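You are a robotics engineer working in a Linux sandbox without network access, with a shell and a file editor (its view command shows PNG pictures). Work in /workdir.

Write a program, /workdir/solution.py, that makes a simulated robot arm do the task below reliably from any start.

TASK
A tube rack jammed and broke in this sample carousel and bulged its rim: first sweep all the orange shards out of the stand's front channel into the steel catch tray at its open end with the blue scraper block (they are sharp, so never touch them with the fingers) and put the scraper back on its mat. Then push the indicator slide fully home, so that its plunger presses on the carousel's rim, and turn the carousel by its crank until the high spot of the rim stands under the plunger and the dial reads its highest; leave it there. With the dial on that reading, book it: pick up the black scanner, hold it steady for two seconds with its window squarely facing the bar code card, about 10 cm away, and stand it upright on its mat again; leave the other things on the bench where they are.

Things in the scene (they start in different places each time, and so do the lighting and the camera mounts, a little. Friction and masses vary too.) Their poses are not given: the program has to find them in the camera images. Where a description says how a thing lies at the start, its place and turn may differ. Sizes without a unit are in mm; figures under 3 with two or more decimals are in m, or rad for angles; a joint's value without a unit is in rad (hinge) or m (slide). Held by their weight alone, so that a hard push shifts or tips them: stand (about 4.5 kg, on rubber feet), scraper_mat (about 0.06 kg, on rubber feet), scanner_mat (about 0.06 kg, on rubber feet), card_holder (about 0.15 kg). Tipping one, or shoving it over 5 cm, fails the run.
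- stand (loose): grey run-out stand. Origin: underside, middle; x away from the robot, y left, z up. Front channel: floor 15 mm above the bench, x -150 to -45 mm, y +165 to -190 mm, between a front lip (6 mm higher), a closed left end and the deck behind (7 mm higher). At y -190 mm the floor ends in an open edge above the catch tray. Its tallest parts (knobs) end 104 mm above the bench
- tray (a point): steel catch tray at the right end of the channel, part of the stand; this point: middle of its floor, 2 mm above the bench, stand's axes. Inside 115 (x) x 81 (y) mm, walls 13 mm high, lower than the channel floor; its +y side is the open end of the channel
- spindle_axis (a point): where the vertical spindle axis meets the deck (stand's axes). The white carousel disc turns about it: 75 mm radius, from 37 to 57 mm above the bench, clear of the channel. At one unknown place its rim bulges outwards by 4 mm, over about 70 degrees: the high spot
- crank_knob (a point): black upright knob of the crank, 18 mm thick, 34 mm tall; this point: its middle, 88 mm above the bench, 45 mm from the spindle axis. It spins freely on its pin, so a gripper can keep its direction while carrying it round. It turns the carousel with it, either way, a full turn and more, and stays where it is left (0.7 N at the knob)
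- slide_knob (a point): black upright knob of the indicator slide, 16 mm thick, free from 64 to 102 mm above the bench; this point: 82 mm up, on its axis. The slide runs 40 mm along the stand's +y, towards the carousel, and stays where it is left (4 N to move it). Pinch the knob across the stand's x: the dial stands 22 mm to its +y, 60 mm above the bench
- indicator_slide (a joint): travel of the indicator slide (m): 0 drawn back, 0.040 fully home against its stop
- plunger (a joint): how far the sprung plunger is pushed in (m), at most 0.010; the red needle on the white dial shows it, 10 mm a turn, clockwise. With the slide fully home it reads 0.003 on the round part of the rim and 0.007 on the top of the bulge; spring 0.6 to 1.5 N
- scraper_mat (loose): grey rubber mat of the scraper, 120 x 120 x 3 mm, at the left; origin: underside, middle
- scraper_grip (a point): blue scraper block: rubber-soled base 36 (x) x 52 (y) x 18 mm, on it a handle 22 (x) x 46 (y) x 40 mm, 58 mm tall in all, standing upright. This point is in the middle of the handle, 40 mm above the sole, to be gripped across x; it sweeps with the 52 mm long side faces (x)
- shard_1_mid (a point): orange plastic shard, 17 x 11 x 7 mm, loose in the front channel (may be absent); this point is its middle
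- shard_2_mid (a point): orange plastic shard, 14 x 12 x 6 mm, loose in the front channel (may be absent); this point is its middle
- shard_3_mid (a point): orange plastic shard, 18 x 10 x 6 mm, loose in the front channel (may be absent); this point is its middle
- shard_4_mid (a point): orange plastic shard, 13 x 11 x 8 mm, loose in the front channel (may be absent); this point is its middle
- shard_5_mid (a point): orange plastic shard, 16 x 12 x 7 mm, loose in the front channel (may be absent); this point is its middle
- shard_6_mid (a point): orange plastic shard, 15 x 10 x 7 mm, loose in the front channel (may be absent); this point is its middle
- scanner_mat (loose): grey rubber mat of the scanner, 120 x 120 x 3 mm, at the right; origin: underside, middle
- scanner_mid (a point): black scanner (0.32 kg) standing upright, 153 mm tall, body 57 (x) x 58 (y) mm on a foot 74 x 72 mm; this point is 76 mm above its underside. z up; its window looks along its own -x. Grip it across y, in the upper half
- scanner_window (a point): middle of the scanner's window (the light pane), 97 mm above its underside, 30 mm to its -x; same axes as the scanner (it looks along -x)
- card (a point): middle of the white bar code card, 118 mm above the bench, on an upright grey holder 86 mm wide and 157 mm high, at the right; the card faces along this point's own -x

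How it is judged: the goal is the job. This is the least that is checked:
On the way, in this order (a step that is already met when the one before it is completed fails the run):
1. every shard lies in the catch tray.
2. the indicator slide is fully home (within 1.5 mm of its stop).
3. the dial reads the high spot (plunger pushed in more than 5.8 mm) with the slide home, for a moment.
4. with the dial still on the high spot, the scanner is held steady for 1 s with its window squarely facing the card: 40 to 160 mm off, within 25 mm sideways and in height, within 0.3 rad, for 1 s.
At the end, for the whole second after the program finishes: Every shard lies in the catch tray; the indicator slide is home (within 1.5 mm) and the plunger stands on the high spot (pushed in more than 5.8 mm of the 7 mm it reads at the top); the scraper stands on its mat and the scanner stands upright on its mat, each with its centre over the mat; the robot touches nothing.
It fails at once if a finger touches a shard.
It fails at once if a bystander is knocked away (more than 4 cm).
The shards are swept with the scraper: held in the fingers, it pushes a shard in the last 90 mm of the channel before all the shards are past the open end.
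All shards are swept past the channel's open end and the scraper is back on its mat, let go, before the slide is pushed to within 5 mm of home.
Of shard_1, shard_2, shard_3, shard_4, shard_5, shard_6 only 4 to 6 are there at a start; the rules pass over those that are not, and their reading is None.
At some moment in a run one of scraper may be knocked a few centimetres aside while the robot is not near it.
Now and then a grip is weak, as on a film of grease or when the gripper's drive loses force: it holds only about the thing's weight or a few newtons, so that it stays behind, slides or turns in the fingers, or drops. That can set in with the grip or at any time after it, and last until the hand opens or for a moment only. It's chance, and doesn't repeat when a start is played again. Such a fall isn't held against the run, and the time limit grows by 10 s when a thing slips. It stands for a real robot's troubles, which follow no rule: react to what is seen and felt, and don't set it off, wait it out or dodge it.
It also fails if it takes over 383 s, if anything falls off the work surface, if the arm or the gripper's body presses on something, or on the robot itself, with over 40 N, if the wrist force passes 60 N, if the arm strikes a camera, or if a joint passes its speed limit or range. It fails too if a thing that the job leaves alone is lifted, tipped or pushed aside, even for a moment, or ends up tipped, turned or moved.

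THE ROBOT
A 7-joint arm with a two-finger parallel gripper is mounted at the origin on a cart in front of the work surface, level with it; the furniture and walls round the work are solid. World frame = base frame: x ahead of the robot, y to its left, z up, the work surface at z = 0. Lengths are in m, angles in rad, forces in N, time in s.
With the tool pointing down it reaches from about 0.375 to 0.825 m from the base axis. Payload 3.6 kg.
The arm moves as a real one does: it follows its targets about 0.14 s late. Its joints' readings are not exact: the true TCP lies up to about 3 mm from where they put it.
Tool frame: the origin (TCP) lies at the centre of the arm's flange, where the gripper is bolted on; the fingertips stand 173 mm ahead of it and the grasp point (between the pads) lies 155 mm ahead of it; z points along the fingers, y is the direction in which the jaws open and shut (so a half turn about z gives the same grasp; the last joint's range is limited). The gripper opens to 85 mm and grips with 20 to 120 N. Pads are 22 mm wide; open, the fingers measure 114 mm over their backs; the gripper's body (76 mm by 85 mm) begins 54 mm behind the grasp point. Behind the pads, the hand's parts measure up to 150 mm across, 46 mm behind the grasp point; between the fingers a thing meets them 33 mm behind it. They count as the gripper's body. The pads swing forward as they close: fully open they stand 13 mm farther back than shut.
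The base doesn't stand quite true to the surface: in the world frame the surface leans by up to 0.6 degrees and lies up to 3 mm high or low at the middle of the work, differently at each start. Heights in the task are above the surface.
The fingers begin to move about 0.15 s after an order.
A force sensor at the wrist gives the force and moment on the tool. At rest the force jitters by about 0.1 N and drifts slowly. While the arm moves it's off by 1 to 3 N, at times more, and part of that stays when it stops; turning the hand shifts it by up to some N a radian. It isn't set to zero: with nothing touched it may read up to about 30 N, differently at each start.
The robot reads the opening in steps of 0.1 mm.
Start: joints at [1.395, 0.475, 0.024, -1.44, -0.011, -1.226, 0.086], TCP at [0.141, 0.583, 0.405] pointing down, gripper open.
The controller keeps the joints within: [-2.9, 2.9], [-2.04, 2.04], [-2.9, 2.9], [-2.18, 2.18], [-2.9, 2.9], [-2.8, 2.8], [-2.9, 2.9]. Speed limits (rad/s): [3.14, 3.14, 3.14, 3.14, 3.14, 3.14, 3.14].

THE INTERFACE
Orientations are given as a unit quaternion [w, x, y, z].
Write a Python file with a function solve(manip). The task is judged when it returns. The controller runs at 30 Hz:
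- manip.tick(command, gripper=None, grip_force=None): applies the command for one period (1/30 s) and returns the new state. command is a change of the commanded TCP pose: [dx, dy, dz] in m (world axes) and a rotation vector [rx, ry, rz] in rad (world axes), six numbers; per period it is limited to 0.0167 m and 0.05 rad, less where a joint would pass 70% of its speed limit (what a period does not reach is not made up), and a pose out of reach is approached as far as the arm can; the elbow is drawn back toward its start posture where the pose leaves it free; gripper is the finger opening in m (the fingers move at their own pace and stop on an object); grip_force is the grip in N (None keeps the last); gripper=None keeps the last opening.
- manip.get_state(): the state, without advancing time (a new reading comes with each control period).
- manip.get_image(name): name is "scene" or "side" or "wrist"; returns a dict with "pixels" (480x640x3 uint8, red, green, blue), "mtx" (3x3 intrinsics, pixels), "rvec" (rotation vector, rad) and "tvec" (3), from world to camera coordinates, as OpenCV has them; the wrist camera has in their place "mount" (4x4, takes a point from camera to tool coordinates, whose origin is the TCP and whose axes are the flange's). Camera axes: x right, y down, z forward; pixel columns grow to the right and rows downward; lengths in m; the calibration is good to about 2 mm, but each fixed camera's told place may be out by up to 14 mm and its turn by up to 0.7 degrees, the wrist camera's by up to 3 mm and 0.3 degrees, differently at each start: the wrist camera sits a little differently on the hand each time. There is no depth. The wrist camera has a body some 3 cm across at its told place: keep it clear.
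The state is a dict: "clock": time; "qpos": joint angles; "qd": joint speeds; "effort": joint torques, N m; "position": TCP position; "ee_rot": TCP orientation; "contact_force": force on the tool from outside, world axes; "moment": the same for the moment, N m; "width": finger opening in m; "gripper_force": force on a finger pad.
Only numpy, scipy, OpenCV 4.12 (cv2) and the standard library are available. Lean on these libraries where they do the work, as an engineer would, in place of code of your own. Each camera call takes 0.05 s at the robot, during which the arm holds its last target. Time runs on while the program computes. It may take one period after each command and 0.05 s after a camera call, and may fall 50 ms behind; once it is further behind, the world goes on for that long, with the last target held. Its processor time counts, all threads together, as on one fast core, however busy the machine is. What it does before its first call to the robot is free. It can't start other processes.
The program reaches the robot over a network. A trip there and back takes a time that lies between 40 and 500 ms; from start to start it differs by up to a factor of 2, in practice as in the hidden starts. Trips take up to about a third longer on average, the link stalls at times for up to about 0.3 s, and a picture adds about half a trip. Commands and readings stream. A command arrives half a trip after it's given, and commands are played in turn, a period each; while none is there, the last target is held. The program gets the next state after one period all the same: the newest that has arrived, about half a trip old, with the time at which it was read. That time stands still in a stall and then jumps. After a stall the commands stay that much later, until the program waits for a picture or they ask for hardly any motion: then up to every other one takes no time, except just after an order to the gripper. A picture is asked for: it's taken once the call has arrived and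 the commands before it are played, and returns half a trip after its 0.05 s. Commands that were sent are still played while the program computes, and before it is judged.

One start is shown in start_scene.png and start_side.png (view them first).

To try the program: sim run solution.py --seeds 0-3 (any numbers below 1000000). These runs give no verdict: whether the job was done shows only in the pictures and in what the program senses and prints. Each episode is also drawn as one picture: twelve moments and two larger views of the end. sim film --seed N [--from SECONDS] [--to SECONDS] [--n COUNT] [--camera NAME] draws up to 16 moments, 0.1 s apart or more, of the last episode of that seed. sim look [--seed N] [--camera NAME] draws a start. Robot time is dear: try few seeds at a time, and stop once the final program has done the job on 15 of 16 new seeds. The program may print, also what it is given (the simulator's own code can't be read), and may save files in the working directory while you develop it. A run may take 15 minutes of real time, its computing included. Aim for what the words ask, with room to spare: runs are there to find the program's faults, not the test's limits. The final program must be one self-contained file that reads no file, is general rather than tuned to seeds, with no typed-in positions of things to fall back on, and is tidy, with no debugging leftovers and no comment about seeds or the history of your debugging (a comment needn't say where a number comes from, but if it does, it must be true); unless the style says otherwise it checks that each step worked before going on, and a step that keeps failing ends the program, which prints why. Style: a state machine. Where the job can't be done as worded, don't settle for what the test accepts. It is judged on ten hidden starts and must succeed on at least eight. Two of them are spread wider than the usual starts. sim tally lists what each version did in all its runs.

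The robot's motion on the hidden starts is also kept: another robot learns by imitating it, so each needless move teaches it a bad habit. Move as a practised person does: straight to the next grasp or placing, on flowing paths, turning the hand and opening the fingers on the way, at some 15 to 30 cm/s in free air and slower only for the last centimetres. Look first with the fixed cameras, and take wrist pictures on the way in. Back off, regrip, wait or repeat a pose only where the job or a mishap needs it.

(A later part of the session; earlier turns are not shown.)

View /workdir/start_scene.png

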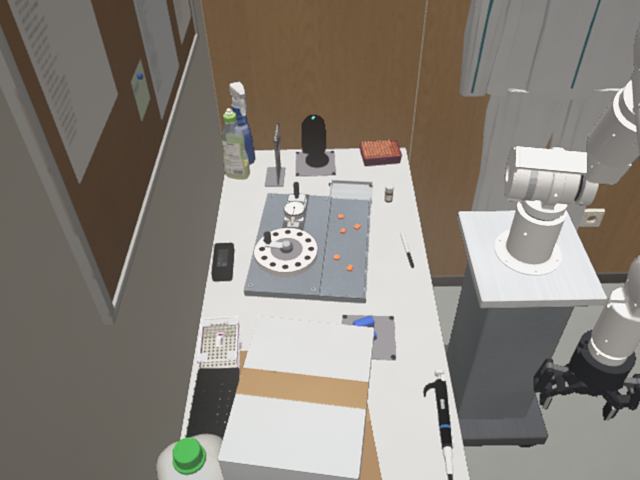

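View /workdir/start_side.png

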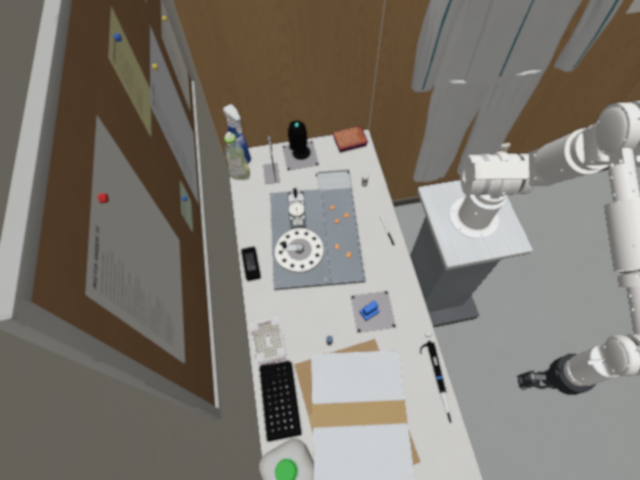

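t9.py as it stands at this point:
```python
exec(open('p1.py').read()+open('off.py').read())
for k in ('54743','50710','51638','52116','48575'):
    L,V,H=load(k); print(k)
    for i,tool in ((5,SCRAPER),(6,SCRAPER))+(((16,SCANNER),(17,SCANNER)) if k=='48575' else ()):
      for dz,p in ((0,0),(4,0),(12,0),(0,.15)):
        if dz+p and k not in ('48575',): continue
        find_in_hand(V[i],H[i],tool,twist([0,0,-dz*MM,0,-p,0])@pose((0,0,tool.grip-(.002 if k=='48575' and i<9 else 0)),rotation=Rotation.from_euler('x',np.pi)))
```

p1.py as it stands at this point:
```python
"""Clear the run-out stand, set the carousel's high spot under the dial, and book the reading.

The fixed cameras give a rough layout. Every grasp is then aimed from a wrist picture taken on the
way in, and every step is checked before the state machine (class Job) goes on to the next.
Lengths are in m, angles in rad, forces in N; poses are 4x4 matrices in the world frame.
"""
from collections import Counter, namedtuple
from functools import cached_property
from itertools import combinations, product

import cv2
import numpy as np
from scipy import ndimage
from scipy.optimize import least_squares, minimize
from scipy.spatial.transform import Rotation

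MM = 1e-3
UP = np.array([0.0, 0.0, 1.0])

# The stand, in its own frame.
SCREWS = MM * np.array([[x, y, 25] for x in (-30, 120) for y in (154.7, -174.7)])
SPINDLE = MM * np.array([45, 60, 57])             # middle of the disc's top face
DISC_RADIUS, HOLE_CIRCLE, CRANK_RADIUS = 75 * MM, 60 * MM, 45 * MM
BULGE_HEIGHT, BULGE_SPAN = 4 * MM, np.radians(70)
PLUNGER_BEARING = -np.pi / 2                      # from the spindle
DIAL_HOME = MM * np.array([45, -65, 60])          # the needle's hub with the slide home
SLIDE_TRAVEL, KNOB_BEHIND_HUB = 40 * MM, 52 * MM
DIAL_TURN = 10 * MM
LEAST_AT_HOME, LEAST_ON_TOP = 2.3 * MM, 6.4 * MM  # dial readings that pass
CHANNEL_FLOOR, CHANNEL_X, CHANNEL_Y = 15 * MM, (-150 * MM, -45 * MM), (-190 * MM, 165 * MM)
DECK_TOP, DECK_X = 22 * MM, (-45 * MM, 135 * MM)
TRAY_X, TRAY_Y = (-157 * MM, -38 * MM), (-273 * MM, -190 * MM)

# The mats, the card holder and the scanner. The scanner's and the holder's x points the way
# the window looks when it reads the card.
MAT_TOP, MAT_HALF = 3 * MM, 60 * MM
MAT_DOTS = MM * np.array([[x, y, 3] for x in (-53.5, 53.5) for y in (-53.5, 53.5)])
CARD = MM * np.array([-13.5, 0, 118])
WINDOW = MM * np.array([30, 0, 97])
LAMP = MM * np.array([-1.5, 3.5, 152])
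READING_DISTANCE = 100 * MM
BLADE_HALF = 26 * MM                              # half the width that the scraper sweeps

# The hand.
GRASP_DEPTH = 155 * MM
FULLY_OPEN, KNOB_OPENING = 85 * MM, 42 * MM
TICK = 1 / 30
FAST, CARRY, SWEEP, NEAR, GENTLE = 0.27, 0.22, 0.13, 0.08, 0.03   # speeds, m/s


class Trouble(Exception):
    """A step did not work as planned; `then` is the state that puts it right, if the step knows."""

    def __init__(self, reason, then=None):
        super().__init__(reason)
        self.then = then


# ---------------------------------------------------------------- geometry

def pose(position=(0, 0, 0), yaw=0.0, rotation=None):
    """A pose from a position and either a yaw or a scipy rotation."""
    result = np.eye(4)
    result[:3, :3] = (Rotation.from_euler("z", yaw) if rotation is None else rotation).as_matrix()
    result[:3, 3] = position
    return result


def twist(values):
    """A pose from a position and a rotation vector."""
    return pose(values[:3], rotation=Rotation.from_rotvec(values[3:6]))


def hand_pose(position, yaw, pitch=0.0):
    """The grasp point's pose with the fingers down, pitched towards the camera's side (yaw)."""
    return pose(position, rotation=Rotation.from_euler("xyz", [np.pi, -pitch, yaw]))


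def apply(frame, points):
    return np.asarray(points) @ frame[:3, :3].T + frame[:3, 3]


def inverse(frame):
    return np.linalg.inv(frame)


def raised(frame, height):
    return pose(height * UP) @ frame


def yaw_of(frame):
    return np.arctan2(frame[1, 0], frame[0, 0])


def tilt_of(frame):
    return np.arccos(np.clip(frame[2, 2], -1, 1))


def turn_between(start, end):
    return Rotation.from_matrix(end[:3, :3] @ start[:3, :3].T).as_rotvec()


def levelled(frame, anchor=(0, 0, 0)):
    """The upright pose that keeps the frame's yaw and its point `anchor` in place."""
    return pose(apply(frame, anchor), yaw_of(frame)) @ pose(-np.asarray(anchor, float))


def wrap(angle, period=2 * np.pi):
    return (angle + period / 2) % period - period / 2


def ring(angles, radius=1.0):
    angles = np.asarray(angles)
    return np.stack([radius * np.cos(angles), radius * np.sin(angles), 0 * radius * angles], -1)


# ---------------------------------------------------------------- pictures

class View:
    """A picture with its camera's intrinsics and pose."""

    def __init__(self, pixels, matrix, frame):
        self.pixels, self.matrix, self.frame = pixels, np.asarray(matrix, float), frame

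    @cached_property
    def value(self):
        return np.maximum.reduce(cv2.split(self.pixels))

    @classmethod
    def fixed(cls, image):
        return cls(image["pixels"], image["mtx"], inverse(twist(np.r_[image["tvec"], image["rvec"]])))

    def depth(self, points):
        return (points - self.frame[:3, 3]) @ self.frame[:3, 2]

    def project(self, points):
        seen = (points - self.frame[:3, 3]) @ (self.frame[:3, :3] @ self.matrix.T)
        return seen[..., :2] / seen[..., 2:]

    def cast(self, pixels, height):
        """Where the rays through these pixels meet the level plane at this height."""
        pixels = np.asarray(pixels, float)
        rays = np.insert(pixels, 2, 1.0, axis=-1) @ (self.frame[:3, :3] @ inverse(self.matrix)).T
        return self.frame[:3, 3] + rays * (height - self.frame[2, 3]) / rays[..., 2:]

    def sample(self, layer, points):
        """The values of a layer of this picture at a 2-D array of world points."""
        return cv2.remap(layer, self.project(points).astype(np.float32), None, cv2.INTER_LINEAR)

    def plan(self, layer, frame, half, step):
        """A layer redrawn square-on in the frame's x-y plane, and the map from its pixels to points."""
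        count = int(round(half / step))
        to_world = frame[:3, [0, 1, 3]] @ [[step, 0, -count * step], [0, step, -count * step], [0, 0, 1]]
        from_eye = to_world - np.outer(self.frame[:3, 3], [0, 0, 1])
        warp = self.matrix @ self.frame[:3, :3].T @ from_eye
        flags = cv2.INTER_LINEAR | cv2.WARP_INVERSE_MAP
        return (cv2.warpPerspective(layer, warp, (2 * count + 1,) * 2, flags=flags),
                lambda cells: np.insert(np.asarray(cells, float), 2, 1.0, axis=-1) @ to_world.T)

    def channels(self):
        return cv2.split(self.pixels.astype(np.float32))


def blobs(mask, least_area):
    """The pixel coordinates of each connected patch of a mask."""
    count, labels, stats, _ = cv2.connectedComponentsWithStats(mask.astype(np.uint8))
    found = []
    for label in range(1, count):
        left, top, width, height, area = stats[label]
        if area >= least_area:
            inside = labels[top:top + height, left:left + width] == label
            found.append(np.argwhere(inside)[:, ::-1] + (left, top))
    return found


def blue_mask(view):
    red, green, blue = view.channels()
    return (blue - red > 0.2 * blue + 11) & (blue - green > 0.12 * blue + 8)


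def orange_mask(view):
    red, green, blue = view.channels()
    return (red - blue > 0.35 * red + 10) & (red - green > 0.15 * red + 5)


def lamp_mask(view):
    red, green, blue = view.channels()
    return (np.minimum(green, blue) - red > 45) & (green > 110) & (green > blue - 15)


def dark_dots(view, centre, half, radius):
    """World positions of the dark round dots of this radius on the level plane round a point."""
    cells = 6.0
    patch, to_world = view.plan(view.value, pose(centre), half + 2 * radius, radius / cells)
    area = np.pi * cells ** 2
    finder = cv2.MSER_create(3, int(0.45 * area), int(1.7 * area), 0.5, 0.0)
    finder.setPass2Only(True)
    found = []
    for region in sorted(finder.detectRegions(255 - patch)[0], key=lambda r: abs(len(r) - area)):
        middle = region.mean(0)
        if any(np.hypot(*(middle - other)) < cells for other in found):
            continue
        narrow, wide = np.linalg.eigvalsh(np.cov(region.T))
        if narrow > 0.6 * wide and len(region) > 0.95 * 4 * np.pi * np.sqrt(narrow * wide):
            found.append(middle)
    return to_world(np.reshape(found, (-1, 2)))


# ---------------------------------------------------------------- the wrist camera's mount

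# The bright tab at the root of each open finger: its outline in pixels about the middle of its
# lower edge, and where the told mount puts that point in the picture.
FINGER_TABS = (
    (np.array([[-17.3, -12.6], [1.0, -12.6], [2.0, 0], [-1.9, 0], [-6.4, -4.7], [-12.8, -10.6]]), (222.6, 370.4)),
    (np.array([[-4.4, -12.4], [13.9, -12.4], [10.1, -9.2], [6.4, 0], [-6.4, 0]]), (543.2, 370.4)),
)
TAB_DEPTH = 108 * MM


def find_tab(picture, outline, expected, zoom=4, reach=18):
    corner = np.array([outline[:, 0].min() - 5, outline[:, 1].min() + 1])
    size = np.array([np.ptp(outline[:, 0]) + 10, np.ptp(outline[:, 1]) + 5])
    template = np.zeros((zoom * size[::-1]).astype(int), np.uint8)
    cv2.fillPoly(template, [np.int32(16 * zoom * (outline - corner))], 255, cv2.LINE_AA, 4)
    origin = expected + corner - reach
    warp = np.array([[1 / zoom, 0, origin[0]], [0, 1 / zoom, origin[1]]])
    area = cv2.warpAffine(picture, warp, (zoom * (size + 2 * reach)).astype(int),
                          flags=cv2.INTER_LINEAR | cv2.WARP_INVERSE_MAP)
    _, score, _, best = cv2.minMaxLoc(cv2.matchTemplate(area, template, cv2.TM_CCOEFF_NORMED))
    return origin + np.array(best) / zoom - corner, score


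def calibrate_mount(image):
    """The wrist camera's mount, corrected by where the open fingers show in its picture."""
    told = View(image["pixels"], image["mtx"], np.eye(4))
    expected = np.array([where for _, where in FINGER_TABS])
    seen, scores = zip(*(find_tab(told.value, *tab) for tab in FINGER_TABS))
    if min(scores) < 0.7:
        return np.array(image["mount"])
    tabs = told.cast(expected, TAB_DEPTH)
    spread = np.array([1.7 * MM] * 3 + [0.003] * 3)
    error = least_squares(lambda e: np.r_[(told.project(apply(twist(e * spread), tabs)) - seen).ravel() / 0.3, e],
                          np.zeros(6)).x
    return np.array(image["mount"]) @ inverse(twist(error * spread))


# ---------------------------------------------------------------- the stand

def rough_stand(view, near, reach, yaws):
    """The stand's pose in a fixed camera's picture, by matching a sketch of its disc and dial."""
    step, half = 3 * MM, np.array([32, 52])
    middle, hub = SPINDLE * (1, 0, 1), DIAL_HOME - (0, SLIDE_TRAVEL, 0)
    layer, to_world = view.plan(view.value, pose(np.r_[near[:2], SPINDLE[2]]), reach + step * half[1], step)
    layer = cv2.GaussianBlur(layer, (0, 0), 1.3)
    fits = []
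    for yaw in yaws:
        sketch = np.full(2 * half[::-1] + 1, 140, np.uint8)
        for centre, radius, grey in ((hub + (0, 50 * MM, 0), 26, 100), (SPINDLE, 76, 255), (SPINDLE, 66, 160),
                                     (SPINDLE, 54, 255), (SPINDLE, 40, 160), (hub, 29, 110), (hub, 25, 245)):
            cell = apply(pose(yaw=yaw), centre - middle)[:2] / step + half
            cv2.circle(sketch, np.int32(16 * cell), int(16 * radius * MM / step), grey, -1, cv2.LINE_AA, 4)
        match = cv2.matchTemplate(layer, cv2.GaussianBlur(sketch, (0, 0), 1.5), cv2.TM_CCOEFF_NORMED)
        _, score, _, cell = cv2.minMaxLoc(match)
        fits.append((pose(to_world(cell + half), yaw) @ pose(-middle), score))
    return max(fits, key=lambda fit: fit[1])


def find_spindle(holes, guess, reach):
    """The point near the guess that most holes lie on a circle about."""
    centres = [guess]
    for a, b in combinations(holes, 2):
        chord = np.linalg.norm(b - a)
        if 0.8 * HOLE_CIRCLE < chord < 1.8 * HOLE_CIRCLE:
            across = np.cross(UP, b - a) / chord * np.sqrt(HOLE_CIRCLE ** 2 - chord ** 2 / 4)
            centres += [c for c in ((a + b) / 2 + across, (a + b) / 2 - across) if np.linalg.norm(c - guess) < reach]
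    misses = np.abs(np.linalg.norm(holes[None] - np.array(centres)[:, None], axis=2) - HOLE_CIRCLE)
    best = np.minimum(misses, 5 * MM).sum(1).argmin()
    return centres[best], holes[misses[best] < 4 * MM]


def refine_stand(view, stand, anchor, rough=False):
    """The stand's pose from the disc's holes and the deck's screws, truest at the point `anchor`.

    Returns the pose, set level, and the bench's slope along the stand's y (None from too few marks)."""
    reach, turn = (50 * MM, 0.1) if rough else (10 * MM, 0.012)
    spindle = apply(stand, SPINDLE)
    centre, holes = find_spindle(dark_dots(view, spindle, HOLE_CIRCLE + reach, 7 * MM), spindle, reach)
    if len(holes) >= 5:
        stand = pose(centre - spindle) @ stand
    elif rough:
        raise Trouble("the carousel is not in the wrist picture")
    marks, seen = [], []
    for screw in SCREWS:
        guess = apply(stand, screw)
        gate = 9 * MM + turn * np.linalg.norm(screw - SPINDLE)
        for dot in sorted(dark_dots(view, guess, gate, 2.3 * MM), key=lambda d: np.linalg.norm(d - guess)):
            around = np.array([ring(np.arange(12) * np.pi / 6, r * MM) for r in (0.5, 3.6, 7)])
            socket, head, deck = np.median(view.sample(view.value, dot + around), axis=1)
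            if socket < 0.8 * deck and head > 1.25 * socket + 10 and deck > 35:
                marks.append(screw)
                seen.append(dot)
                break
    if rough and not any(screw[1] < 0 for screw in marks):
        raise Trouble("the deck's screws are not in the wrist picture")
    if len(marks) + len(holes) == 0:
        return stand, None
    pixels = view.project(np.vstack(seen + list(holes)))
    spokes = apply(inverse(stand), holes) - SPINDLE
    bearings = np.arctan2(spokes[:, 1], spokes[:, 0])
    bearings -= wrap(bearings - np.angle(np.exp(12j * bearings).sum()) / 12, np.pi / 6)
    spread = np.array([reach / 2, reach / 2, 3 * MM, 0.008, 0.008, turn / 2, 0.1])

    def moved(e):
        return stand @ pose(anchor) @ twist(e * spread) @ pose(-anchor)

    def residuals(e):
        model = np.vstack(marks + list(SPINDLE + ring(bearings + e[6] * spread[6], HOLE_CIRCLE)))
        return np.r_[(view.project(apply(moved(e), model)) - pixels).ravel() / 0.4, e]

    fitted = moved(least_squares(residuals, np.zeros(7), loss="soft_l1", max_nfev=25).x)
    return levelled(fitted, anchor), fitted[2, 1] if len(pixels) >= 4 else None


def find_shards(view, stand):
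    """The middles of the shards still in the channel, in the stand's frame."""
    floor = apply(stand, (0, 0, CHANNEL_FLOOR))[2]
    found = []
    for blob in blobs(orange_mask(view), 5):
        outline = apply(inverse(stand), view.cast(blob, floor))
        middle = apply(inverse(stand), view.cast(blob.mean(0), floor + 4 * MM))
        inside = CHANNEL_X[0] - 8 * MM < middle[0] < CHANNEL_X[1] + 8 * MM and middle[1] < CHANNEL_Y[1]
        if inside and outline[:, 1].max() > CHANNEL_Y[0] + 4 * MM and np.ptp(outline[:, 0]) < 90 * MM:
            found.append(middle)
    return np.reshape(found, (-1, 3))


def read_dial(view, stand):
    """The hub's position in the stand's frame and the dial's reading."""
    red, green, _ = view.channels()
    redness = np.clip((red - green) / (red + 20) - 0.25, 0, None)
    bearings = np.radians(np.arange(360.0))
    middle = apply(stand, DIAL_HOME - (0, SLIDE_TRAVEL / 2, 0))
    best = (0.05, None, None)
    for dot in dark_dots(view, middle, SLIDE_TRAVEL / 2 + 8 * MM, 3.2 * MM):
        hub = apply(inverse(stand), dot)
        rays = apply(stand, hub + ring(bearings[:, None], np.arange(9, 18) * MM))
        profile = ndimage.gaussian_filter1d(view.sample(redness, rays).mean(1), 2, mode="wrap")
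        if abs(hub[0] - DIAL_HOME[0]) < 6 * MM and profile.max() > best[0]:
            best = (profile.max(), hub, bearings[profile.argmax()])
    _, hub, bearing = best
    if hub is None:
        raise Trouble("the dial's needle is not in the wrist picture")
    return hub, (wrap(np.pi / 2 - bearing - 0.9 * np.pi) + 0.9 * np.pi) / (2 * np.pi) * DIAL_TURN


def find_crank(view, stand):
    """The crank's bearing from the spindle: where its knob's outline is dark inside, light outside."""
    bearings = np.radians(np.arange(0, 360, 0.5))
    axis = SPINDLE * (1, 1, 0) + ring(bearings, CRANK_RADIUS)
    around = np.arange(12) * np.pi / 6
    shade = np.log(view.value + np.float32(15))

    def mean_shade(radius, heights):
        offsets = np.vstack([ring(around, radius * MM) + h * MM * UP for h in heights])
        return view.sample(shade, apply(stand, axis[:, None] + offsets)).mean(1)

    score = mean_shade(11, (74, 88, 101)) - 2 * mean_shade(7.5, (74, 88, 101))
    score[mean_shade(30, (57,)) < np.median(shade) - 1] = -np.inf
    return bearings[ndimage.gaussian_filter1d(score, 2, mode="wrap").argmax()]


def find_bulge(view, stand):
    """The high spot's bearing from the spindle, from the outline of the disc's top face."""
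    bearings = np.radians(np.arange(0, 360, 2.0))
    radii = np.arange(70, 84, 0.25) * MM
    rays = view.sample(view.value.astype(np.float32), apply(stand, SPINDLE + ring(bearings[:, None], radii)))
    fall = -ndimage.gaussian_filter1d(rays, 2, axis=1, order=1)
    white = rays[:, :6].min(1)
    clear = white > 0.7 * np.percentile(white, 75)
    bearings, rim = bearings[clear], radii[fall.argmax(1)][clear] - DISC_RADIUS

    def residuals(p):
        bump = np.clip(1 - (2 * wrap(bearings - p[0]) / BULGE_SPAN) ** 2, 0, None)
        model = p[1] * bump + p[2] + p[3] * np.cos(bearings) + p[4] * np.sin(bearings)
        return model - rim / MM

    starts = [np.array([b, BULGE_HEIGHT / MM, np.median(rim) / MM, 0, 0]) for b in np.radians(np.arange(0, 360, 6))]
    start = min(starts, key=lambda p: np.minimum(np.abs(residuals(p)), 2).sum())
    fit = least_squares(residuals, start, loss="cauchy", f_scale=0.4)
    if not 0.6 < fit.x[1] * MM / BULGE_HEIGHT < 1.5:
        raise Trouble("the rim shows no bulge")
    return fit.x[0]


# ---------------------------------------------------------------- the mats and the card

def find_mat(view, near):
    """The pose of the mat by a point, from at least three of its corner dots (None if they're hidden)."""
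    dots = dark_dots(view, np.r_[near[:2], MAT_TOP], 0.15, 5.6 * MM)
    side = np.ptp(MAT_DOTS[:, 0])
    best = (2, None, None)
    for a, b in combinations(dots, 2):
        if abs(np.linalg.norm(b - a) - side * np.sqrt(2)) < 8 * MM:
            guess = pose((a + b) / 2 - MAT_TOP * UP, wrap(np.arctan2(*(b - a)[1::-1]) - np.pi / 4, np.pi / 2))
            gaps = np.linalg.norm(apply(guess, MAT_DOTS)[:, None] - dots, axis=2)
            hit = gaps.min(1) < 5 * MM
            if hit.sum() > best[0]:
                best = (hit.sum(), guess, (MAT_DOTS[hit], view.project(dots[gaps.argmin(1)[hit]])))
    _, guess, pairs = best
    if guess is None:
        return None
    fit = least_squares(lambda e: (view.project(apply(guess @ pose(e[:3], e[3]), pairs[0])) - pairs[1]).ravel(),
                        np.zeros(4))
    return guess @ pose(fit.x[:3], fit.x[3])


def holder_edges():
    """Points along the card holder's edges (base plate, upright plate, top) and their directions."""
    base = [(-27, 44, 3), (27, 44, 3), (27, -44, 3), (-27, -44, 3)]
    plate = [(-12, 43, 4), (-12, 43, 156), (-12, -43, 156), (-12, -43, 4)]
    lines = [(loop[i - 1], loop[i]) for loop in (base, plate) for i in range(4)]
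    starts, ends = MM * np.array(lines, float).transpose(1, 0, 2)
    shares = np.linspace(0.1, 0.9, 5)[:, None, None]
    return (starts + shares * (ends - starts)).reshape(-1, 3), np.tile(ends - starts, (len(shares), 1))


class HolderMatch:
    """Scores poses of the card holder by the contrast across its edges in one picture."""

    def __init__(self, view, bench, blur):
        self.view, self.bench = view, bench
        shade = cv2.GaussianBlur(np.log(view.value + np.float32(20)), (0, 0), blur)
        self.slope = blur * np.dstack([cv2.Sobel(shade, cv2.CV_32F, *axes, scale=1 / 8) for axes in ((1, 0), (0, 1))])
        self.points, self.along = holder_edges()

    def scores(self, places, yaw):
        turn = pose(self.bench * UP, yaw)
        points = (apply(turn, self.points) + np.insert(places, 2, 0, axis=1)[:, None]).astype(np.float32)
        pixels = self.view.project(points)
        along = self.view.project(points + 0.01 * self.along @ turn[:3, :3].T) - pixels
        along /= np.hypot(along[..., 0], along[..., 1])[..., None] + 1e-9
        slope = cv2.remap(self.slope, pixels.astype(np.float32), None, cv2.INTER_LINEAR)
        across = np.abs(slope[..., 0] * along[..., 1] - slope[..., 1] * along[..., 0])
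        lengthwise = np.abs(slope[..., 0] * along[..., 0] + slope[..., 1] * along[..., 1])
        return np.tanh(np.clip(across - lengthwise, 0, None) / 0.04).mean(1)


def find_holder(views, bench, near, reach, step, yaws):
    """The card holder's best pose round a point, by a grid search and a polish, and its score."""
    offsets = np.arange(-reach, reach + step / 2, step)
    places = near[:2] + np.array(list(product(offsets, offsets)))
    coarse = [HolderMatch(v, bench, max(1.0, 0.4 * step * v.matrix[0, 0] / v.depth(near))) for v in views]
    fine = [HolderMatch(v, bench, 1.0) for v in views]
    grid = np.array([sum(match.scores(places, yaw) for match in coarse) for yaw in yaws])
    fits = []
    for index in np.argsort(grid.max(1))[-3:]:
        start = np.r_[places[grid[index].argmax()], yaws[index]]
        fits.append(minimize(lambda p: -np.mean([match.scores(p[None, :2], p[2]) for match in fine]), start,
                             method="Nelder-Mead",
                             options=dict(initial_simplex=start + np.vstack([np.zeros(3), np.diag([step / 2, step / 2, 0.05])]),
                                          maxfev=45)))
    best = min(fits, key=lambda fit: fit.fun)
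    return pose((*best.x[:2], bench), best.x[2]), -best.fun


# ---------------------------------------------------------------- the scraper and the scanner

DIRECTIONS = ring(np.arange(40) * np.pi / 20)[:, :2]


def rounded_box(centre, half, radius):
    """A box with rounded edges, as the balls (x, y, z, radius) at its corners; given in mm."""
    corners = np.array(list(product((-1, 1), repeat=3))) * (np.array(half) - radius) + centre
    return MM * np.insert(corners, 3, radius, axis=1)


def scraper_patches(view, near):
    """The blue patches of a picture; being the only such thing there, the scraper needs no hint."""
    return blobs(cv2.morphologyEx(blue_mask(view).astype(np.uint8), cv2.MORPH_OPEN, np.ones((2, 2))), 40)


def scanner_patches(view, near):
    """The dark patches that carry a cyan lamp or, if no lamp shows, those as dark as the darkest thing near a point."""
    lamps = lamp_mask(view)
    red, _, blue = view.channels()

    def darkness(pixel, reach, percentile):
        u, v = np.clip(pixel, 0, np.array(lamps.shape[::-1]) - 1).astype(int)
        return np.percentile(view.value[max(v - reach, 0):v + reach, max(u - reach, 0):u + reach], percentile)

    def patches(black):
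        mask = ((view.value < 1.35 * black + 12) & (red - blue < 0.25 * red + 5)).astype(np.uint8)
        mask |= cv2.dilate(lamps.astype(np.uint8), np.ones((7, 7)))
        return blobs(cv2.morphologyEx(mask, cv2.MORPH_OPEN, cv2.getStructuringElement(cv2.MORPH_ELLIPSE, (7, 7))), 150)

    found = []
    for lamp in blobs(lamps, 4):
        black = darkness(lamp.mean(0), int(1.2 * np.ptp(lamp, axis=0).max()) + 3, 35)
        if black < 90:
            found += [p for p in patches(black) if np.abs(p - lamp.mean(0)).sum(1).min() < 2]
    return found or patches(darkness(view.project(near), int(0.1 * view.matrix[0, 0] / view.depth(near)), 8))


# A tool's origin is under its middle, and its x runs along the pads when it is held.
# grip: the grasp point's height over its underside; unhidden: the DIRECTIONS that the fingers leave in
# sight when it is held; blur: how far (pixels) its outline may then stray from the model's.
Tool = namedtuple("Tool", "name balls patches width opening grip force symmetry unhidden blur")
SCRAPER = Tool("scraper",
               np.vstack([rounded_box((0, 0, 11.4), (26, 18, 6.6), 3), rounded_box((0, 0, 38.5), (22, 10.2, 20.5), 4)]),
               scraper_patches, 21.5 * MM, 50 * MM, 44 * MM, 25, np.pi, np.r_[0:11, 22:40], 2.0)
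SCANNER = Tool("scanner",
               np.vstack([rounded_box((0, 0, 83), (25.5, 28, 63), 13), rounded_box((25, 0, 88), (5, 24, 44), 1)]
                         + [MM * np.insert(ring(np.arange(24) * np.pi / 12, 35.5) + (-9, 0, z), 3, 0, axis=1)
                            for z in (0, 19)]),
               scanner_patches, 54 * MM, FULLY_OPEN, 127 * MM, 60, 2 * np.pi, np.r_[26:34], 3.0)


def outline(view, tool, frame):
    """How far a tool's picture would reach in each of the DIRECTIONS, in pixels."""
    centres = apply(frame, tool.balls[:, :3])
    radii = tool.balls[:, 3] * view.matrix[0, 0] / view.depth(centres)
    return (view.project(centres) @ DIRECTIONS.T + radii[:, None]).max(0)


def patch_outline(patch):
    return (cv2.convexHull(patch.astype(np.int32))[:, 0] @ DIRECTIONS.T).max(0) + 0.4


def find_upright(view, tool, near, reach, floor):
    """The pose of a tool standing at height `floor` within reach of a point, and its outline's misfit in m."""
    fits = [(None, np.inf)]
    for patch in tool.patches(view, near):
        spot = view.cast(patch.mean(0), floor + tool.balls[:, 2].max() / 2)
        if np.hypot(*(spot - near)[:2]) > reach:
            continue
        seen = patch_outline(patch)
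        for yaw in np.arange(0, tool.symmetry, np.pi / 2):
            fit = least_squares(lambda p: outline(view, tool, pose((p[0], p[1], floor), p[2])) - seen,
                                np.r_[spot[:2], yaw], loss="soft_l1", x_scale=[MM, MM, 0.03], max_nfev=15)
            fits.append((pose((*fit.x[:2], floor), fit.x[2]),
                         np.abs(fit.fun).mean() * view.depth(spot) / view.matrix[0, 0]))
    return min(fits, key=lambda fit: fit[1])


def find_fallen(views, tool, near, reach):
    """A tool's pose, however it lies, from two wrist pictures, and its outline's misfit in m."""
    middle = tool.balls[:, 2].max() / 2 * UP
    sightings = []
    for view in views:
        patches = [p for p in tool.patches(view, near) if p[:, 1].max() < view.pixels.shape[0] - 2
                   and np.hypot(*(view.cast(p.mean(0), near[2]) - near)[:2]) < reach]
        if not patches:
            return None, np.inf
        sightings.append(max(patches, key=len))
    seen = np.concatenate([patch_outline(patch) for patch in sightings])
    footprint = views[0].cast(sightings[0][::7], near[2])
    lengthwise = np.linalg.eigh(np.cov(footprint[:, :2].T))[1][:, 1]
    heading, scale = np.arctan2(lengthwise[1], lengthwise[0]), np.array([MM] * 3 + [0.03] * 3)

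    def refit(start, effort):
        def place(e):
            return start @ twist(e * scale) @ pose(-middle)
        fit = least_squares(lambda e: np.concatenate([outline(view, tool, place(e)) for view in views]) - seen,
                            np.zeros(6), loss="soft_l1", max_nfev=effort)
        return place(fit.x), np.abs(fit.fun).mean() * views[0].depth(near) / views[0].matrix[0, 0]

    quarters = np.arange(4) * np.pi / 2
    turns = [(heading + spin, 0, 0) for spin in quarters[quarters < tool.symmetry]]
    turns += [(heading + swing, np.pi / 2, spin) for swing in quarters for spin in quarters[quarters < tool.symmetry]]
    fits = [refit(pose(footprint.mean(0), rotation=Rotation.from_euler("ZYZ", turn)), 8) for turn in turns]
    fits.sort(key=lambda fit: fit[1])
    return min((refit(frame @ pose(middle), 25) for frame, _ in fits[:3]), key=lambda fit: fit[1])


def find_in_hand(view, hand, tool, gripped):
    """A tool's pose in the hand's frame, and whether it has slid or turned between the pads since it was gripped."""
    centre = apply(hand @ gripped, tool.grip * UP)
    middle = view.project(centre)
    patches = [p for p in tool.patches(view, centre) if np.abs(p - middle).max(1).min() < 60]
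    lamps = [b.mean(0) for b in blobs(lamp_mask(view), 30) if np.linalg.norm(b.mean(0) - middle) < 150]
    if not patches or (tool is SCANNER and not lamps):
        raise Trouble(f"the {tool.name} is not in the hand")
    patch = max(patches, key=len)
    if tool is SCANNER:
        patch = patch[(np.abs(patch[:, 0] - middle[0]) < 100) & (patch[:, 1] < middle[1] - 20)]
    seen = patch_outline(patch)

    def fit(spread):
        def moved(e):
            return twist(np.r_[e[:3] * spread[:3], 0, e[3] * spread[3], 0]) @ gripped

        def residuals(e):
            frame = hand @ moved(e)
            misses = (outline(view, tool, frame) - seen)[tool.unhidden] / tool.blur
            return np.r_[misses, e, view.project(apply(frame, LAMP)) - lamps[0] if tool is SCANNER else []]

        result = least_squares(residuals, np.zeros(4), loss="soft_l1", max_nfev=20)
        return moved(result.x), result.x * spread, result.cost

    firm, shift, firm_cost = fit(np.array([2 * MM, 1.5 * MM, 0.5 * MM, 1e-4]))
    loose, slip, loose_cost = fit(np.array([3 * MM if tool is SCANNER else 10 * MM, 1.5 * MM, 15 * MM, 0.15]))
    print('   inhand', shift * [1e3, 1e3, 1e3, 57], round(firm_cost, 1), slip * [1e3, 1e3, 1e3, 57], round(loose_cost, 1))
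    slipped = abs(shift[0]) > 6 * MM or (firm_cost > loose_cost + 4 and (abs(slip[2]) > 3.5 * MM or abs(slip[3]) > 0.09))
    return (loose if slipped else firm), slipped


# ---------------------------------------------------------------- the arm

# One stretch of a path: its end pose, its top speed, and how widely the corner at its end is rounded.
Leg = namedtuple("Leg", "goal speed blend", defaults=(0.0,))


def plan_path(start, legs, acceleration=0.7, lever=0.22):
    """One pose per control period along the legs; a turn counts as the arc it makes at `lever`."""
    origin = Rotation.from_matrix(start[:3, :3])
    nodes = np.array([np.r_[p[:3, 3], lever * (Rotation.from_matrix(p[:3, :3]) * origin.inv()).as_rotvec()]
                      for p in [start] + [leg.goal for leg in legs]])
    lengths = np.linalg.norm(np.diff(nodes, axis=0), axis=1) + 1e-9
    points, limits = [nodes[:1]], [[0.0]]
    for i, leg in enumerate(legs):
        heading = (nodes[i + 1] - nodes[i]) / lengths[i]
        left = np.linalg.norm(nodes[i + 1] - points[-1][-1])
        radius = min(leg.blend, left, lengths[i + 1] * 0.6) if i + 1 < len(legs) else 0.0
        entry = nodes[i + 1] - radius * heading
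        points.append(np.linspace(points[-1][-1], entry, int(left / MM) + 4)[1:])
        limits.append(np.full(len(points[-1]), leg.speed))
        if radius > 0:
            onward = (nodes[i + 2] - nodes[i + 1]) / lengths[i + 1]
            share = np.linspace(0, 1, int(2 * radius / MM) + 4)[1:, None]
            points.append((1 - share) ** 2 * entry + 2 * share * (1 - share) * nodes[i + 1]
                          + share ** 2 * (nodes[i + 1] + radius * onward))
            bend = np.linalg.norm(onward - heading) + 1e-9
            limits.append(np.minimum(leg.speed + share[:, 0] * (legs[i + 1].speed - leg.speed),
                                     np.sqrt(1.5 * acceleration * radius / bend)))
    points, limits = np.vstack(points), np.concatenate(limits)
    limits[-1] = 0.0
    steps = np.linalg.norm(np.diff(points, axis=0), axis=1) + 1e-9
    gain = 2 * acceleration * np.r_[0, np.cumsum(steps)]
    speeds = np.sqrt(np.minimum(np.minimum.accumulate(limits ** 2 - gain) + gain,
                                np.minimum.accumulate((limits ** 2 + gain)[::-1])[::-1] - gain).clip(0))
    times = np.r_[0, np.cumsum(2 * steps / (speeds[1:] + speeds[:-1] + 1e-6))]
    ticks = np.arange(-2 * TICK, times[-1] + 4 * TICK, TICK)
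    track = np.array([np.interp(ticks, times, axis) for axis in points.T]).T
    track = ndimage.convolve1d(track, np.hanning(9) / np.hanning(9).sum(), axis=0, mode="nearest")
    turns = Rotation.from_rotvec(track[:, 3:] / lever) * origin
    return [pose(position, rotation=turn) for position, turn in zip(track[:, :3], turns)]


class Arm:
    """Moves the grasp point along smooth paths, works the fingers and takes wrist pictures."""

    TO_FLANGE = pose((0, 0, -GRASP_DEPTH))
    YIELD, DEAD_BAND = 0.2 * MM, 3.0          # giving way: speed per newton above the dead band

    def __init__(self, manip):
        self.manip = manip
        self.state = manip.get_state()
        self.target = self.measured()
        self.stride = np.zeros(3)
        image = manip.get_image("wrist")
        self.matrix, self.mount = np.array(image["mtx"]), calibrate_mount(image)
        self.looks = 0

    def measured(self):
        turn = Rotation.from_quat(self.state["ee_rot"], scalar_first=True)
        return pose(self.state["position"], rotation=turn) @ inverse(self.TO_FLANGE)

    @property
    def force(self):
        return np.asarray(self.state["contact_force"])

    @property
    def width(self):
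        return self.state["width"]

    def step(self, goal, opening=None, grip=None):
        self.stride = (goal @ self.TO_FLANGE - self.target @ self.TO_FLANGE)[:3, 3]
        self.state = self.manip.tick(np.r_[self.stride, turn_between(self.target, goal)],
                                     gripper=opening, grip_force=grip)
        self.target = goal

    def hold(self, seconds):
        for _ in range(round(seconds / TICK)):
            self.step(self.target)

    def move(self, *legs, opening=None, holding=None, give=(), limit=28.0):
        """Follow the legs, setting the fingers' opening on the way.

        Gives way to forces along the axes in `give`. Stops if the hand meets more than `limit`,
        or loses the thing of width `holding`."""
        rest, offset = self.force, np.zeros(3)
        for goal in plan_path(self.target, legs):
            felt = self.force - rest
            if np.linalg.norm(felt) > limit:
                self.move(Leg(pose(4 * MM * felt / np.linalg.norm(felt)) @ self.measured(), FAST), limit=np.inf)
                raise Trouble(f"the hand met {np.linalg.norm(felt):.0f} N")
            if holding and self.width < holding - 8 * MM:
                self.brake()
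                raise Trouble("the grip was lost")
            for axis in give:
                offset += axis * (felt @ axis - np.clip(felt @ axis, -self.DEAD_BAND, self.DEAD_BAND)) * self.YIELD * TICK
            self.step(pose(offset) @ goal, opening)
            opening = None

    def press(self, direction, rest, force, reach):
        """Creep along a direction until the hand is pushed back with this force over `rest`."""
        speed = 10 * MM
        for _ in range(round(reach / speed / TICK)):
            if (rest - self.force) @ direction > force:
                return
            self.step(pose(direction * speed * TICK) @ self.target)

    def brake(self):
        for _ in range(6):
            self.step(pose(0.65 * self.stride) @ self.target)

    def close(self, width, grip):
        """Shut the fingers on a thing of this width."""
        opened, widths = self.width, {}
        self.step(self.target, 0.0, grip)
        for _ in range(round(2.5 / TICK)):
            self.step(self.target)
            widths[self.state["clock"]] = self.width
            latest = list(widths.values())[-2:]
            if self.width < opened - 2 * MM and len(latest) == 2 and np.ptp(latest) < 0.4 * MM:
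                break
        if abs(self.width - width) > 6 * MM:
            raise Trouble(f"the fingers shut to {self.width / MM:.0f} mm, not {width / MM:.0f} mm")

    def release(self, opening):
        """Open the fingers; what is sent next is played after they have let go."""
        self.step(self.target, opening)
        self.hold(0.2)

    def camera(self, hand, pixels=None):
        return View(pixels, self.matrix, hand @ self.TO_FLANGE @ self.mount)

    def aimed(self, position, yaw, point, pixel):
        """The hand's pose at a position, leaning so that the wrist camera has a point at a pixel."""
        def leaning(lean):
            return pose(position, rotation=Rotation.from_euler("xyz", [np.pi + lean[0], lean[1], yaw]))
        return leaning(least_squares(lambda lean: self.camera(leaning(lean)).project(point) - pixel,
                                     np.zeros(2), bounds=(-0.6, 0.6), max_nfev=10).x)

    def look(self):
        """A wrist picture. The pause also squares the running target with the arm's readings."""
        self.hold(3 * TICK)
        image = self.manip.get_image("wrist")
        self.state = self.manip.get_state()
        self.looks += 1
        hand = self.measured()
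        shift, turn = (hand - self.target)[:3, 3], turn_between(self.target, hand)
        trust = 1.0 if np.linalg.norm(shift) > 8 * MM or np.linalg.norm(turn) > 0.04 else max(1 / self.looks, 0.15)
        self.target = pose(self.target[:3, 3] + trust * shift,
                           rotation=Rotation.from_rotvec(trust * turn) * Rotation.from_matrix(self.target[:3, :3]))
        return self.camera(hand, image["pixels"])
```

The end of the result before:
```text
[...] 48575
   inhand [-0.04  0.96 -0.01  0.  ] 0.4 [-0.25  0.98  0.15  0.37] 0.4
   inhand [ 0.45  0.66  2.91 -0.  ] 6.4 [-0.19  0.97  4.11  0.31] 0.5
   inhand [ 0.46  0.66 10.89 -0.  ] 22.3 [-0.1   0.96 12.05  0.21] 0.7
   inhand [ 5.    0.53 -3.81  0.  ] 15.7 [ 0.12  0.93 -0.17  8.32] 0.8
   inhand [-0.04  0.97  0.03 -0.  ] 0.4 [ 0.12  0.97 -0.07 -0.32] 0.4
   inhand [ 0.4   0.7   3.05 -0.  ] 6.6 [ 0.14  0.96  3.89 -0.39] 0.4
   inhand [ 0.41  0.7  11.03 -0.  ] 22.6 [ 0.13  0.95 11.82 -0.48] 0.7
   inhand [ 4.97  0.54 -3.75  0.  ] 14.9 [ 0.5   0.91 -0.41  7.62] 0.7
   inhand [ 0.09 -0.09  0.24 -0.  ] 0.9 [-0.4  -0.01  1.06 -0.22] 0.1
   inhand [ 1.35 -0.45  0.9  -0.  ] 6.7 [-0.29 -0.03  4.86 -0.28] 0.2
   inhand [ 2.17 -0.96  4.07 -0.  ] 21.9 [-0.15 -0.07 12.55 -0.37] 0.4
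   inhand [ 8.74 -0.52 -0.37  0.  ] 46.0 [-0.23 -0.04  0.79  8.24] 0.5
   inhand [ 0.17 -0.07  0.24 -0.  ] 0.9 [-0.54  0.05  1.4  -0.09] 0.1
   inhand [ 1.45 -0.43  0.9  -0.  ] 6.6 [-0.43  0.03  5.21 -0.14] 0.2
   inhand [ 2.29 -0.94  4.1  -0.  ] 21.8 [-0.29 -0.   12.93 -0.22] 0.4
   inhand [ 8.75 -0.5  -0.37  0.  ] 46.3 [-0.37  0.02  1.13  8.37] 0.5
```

```bash
cd /workdir; sed -i 's/(222.6, 370.4)/(219.6, 370.4)/; s/(543.2, 370.4)/(540.2, 370.4)/; s/LAMP = MM \* np.array(\[-1.5, 3.5, 152\])/LAMP = MM * np.array([-1.5, 2.7, 152])/' p1.py; python3 t9.py | head -6; cat p1.py p2.py rec.py > dev.py; sim run dev.py --seeds 1-4
```

```text
54743
   inhand [ 0.65  0.23  0.3  -0.  ] 0.8 [-0.18  0.43  1.37  0.89] 0.2
   inhand [ 0.58  0.23  0.28 -0.  ] 0.6 [ 0.45  0.35  0.72 -0.15] 0.1
50710
   inhand [-0.15  0.38 -0.35  0.  ] 1.1 [-0.99  0.34 -0.08  1.77] 0.3
   inhand [-0.17  0.38 -0.42  0.  ] 1.1 [-0.7   0.29 -0.45  1.33] 0.2
seed 1: ran (95.71 s, 2.36 s of it while the program computed)
  peaks (forces smoothed over 0.04 s; joint_speed as a share of its limit): {'wrist_N': 21.62, 'joint_speed': 0.43}
  printed:
      0.0 s  survey
      0.0 s  locate_stand
             the deck's screws are not in the wrist picture
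      4.6 s  locate_stand
        [0.5686 0.0177 0.0019] 0.1095 6 [-0.081   0.1203 -0.114   0.1203]
      5.9 s  fetch
        [0.3462 0.3287 0.0001] (array([0.3452, 0.3122, 0.0031]), np.float64(0.39987321334781567)) 0.00028493203323036437
      9.7 s  sweep
       inhand [ 0.8679  0.3184 -0.1116  0.    ] 0.5 [ 0.9428  0.2567 -0.3441  0.1014] 0.3
        [0.5694 0.0193 0.    ] -0.0016895481344112622
     15.3 s  sweep
       inhand [ 0.8534  0.2913 -0.098   0.    ] 0.5 [ 0.7875  0.2514 -0.188   0.2953] 0.4
        [0.5696 0.0181 0.    ] None
     21.8 s  check_channel
       inhand [ 0.8869  0.249  -0.0359  0.    ] 0.4 [0.5482 0.2655 0.1978 0.6203] 0.3
     22.4 s  put_back
       inhand [ 0.8827  0.3822 -0.0264  0.    ] 0.4 [0.4418 0.4152 0.3096 0.7634] 0.3
     27.2 s  inspect
       scraper [-0.0002  0.0025  0.    ] 0.000817485487783402
     30.5 s  push_slide
       pressed 10.538110251715935 0.015947972845743712
     36.6 s  turn_crank
        [ 0.0452 -0.0644  0.06  ] 2.7222222222222228
        [ 345.5    -152.5229]
     42.7 s  check_dial
             the dial reads 6.69 mm
       holder [ 0.0011 -0.0019 -0.0006] -0.11996626646255906 -0.09130439011990742 0.7916585403387314
     45.9 s  fetch
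        [ 0.5269 -0.3679  0.0008] (array([ 0.5361, -0.3557,  0.0038]), np.float64(0.2471931089689161)) 0.0010298471969526104
     50.0 s  scan
       inhand [-20.2787  -1.2455   0.7432  -0.0002] 87.3 [ -0.2023  -2.538   -8.3605 -16.1373] 3.7
             the scanner has slipped in the fingers
     52.0 s  scan
       inhand [-31.6593  -0.9311   0.8051  -0.0002] 117.7 [ -8.581   -1.4766   1.8733 -18.3526] 6.9
             the scanner has slipped in the fingers
     53.5 s  regrip
             the fingers shut to 0 mm, not 54 mm
     56.5 s  search
       fallen [[-0.6346  0.6306  0.4469  0.6009]
     [ 0.056   0.6142 -0.7871 -0.2878]
     [-0.7708 -0.4745 -0.4251  0.0563]
     [ 0.      0.      0.      1.    ]] 0.006043230786553227
             the scanner is not to be seen
     60.1 s  search
       fallen [[-0.4246 -0.1449  0.8937  0.4907]
     [ 0.4309  0.8358  0.3402  0.0262]
     [-0.7963  0.5295 -0.2925  0.2393]
     [ 0.      0.      0.      1.    ]] 0.06057938716829539
             the scanner is not to be seen
     64.8 s  search
       fallen [[ 0.5603  0.4318 -0.7068  0.6085]
     [-0.8281  0.273  -0.4897  0.037 ]
     [-0.0185  0.8597  0.5105  0.1912]
     [ 0.      0.      0.      1.    ]] 0.06011200143648938
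             the scanner is not to be seen
     68.8 s  search
       fallen [[ 0.1402  0.7867  0.6013  0.6125]
     [ 0.0582  0.5997 -0.7981 -0.2883]
     [-0.9884  0.1469  0.0383  0.0248]
     [ 0.      0.      0.      1.    ]] 0.0011829874313057796
     73.4 s  stand_up
             todo
     73.4 s  search
       fallen [[-0.1071  0.7962  0.5955  0.6106]
     [-0.0251  0.5966 -0.8022 -0.2899]
     [-0.9939 -0.1009 -0.0439  0.035 ]
     [ 0.      0.      0.      1.    ]] 0.0015329478751850846
     77.6 s  stand_up
             todo
     77.6 s  search
       fallen [[-0.296   0.7447  0.5982  0.6089]
     [-0.1453  0.5839 -0.7987 -0.2916]
     [-0.9441 -0.3233 -0.0647  0.0378]
     [ 0.      0.      0.      1.    ]] 0.0014679227997314243
     81.7 s  stand_up
             todo
     81.7 s  search
       fallen [[-0.2882  0.7484  0.5974  0.609 ]
     [-0.1529  0.5799 -0.8002 -0.2917]
     [-0.9453 -0.3219 -0.0527  0.0363]
     [ 0.      0.      0.      1.    ]] 0.0016009478662457027
     85.8 s  stand_up
             todo
     85.8 s  search
       fallen [[-0.2892  0.7481  0.5972  0.609 ]
     [-0.1518  0.5802 -0.8002 -0.2918]
     [-0.9452 -0.3221 -0.0542  0.0363]
     [ 0.      0.      0.      1.    ]] 0.0015850599229069642
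     89.9 s  stand_up
             todo
     89.9 s  search
       fallen [[-0.2902  0.7488  0.5959  0.6092]
     [-0.1479  0.5801 -0.801  -0.2916]
     [-0.9455 -0.3206 -0.0576  0.037 ]
     [ 0.      0.      0.      1.    ]] 0.0016082104795752236
     94.0 s  stand_up
             todo
    Giving up: stand_up failed 6 times, last because todo.
    key 54743
seed 2: ran (57.03 s, 0.23 s of it while the program computed)
  peaks (forces smoothed over 0.04 s; joint_speed as a share of its limit): {'wrist_N': 25.4, 'joint_speed': 0.36}
  printed:
      0.0 s  survey
      0.0 s  locate_stand
        [ 0.5385 -0.0211  0.0006] -0.0915 5 [-0.081   0.0806 -0.114   0.0806]
      4.4 s  fetch
        [ 0.3975  0.2512 -0.0004] (array([0.393 , 0.2639, 0.0026]), np.float64(0.505543993164459)) 9.376721334589301e-05
      8.0 s  sweep
       inhand [-0.1094  0.3574 -0.3826  0.    ] 1.2 [-0.8783  0.2954 -0.1934  1.6907] 0.3
        [ 0.5375 -0.0207 -0.0002] 0.0037634071773754493
     13.3 s  sweep
       inhand [-0.1106  0.3439 -0.3833  0.    ] 1.2 [-1.0069  0.2969 -0.0917  1.8949] 0.3
        [ 0.5378 -0.0222 -0.0004] 0.00279107182597255
     19.3 s  check_channel
       inhand [-0.1968  0.2958 -0.3198  0.    ] 0.8 [-0.7176  0.2218 -0.2735  1.2295] 0.2
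     19.9 s  put_back
       inhand [-0.127   0.3731 -0.3296  0.    ] 1.1 [-1.0722  0.3443  0.0417  1.9255] 0.3
     24.3 s  inspect
       scraper [-0.0012  0.0002  0.    ] 0.0007919317133149128
     27.3 s  push_slide
       pressed 10.015705943091398 0.013334274355406127
     33.4 s  turn_crank
        [ 0.0449 -0.064   0.06  ] 2.7500000000000004
        [  8.     135.2895]
     39.2 s  check_dial
             the dial reads 6.67 mm
       holder [-0.0004 -0.0033 -0.0003] -0.2702599623165479 -0.23823750672527863 0.8363218849440266
     42.3 s  fetch
        [ 0.5959 -0.334  -0.003 ] (array([ 0.5927, -0.3496,  0.    ]), np.float64(0.11732759233441498)) 0.0007222365959859766
     46.1 s  scan
       inhand [-1.0214 -1.8735 -0.5121  0.0002] 5.9 [-1.8217 -1.7164  0.2908  1.4493] 1.5
       inhand [-0.9004 -2.025  -0.5291  0.0002] 6.7 [-1.7344 -1.8631  0.2486  1.5558] 1.7
     50.2 s  put_back
       inhand [ 1.1874 -2.8418 -0.1086  0.0001] 5.1 [-1.5    -2.3354  4.329   1.8769] 3.1
     53.5 s  final_check
        scanner [-0.0038 -0.0043  0.    ] 0.0008162187991707804
       scraper [ 0.0455 -0.0313  0.    ] 0.0009789145558419727
    Done: shards in the tray, dial on the high spot, card scanned, tools on their mats.
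    key 50710
seed 3: ran (78.82 s, 0.66 s of it while the program computed)
  peaks (forces smoothed over 0.04 s; joint_speed as a share of its limit): {'wrist_N': 19.12, 'joint_speed': 0.38}
  printed:
      0.0 s  survey
      0.0 s  locate_stand
        [ 0.538   0.066  -0.0019] 0.0815 5 [-0.081   0.0882 -0.114   0.1239]
      4.0 s  fetch
        [ 0.3399  0.331  -0.0033] (array([ 0.3279,  0.318 , -0.0003]), np.float64(0.04048273127118761)) 0.0001503012939246444
      7.6 s  sweep
             the grip was lost
      8.7 s  search
       fallen [[-0.9992  0.0409 -0.0039  0.3278]
     [-0.0409 -0.9991  0.0127  0.316 ]
     [-0.0034  0.0128  0.9999  0.0037]
     [ 0.      0.      0.      1.    ]] 0.0005916957506436263
     15.2 s  sweep
       inhand [ 1.0161 -0.1424  3.0607 -0.    ] 6.8 [-0.0606  0.2397  4.7985  0.8651] 0.3
             the scraper has slipped in the fingers
     17.6 s  regrip
     19.2 s  sweep
       inhand [ 0.7976 -0.1597  1.0856 -0.    ] 2.9 [-0.197   0.1736  2.6057  0.8386] 0.5
        [ 0.5384  0.0662 -0.0009] 0.0009158852648902329
     22.9 s  sweep
       inhand [ 0.7345 -0.2096  1.2098 -0.    ] 3.0 [-0.4552  0.1558  2.9151  1.1075] 0.3
        [ 0.5383  0.066  -0.0019] None
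     29.4 s  check_channel
       inhand [ 0.7678 -0.2417  1.1613 -0.    ] 2.8 [-0.3824  0.1176  2.8263  1.0594] 0.2
     29.9 s  put_back
       inhand [ 0.6338 -0.0866  1.3982 -0.    ] 3.7 [-1.0138  0.3455  3.5207  1.7863] 0.4
     34.2 s  inspect
       scraper [-0.0561  0.0016  0.    ] 0.000426284151307098
             the scraper does not stand on its mat
     37.1 s  search
       fallen [[-0.9976  0.0692 -0.0057  0.2875]
     [-0.0692 -0.9975  0.011   0.3257]
     [-0.0049  0.0113  0.9999  0.0037]
     [ 0.      0.      0.      1.    ]] 0.00041660527606106557
     44.9 s  put_back
       inhand [-1.7819 -0.1283  6.6906 -0.    ] 14.7 [-2.3416  0.2352  8.1194 -0.1679] 0.4
     47.3 s  inspect
       scraper [-0.0024  0.0046  0.    ] 0.0012144352743228336
     50.1 s  push_slide
       pressed 10.562500607355636 0.010320541454855135
     55.8 s  turn_crank
        [ 0.0449 -0.0642  0.06  ] 2.7500000000000004
        [334.     144.0712]
     61.5 s  check_dial
             the dial reads 6.69 mm
       holder [-0.0014  0.0035 -0.0007] -0.3426713058925984 -0.3311141690654831 0.8099537595699253
     64.7 s  fetch
        [ 0.559  -0.3545 -0.0029] (array([ 0.5518, -0.3565,  0.0001]), np.float64(-0.40931375498396355)) 0.0007035076483861925
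     68.8 s  scan
       inhand [ 0.6054 -1.5891 -0.0504  0.0001] 0.9 [-0.8494 -1.3006  2.3451  0.9048] 0.5
       inhand [ 0.6081 -1.589  -0.052   0.0001] 1.0 [-0.8786 -1.2939  2.3969  0.927 ] 0.5
     72.7 s  put_back
       inhand [ 0.6216 -1.6019 -0.0474  0.0001] 1.0 [-0.8821 -1.304   2.4296  0.9266] 0.5
     75.4 s  final_check
        scanner [-0.0013 -0.0007  0.    ] 0.0007617349528505396
       scraper [-0.0018  0.0043  0.    ] 0.0012045221181513006
    Done: shards in the tray, dial on the high spot, card scanned, tools on their mats.
    key 51638
seed 4: ran (56.48 s, 0.26 s of it while the program computed)
  peaks (forces smoothed over 0.04 s; joint_speed as a share of its limit): {'wrist_N': 22.37, 'joint_speed': 0.34}
  printed:
      0.0 s  survey
      0.0 s  locate_stand
        [ 0.5573 -0.0118  0.0048] -0.0958 4 [-0.081   0.0535 -0.114   0.1273]
      4.3 s  fetch
        [0.3587 0.2868 0.0041] (array([0.3481, 0.2934, 0.0071]), np.float64(-0.3218053705990156)) 0.0002480087625043455
      8.0 s  sweep
       inhand [ 1.5999  0.1838  0.3245 -0.    ] 1.1 [ 1.601   0.3114  0.6872 -0.3499] 0.4
        [ 0.5579 -0.0104  0.0029] -0.0036920660593880044
     13.2 s  sweep
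       inhand [ 1.4784  0.1648  0.4262 -0.    ] 1.3 [0.9114 0.3917 1.4603 0.423 ] 0.3
        [ 0.559  -0.0106  0.0026] None
     19.7 s  check_channel
       inhand [ 1.5905  0.0997  0.3343 -0.    ] 1.1 [1.0603 0.2981 1.258  0.4426] 0.3
     20.3 s  put_back
       inhand [ 1.5482  0.2008  0.4174 -0.    ] 1.5 [0.5692 0.4834 1.871  1.0541] 0.4
     24.8 s  inspect
       scraper [-0.0057 -0.0024  0.    ] 0.0013613034584250999
     27.9 s  push_slide
       pressed 10.298351909293963 0.011561089773640596
     33.5 s  turn_crank
        [ 0.0451 -0.0648  0.06  ] 2.7222222222222228
        [   9.     -170.2553]
     39.7 s  check_dial
             the dial reads 6.56 mm
       holder [0.0005 0.0006 0.0033] -0.07740905758617848 -0.09058985616110199 0.7815017774523761
     42.7 s  fetch
        [ 0.5074 -0.3789  0.0044] (array([ 0.5359, -0.3642,  0.0074]), np.float64(0.07099653974046442)) 0.001137112222688489
     46.5 s  scan
       inhand [-2.0067 -1.754   0.5749 -0.0002] 14.8 [-0.1917 -1.8414  0.6572 -2.7607] 1.3
       inhand [-1.5513 -1.7462  0.5838 -0.0002] 13.7 [-0.241  -1.7703  0.9171 -2.4896] 1.9
     50.3 s  put_back
       inhand [ 0.7512 -1.8335  0.4562 -0.0001] 3.4 [-1.0026 -1.4845  3.7985  0.0339] 0.7
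     52.9 s  final_check
        scanner [-0.0014 -0.0021  0.    ] 0.0008962974211730244
       scraper [-0.0059 -0.0018  0.    ] 0.0013032229494287812
    Done: shards in the tray, dial on the high spot, card scanned, tools on their mats.
    key 52116
seed 1 drawn, picture: /workdir/pics/film_48_1.png
seed 2 drawn, picture: /workdir/pics/film_48_2.png
seed 3 drawn, picture: /workdir/pics/film_48_3.png
seed 4 drawn, picture: /workdir/pics/film_48_4.png
4 run
```

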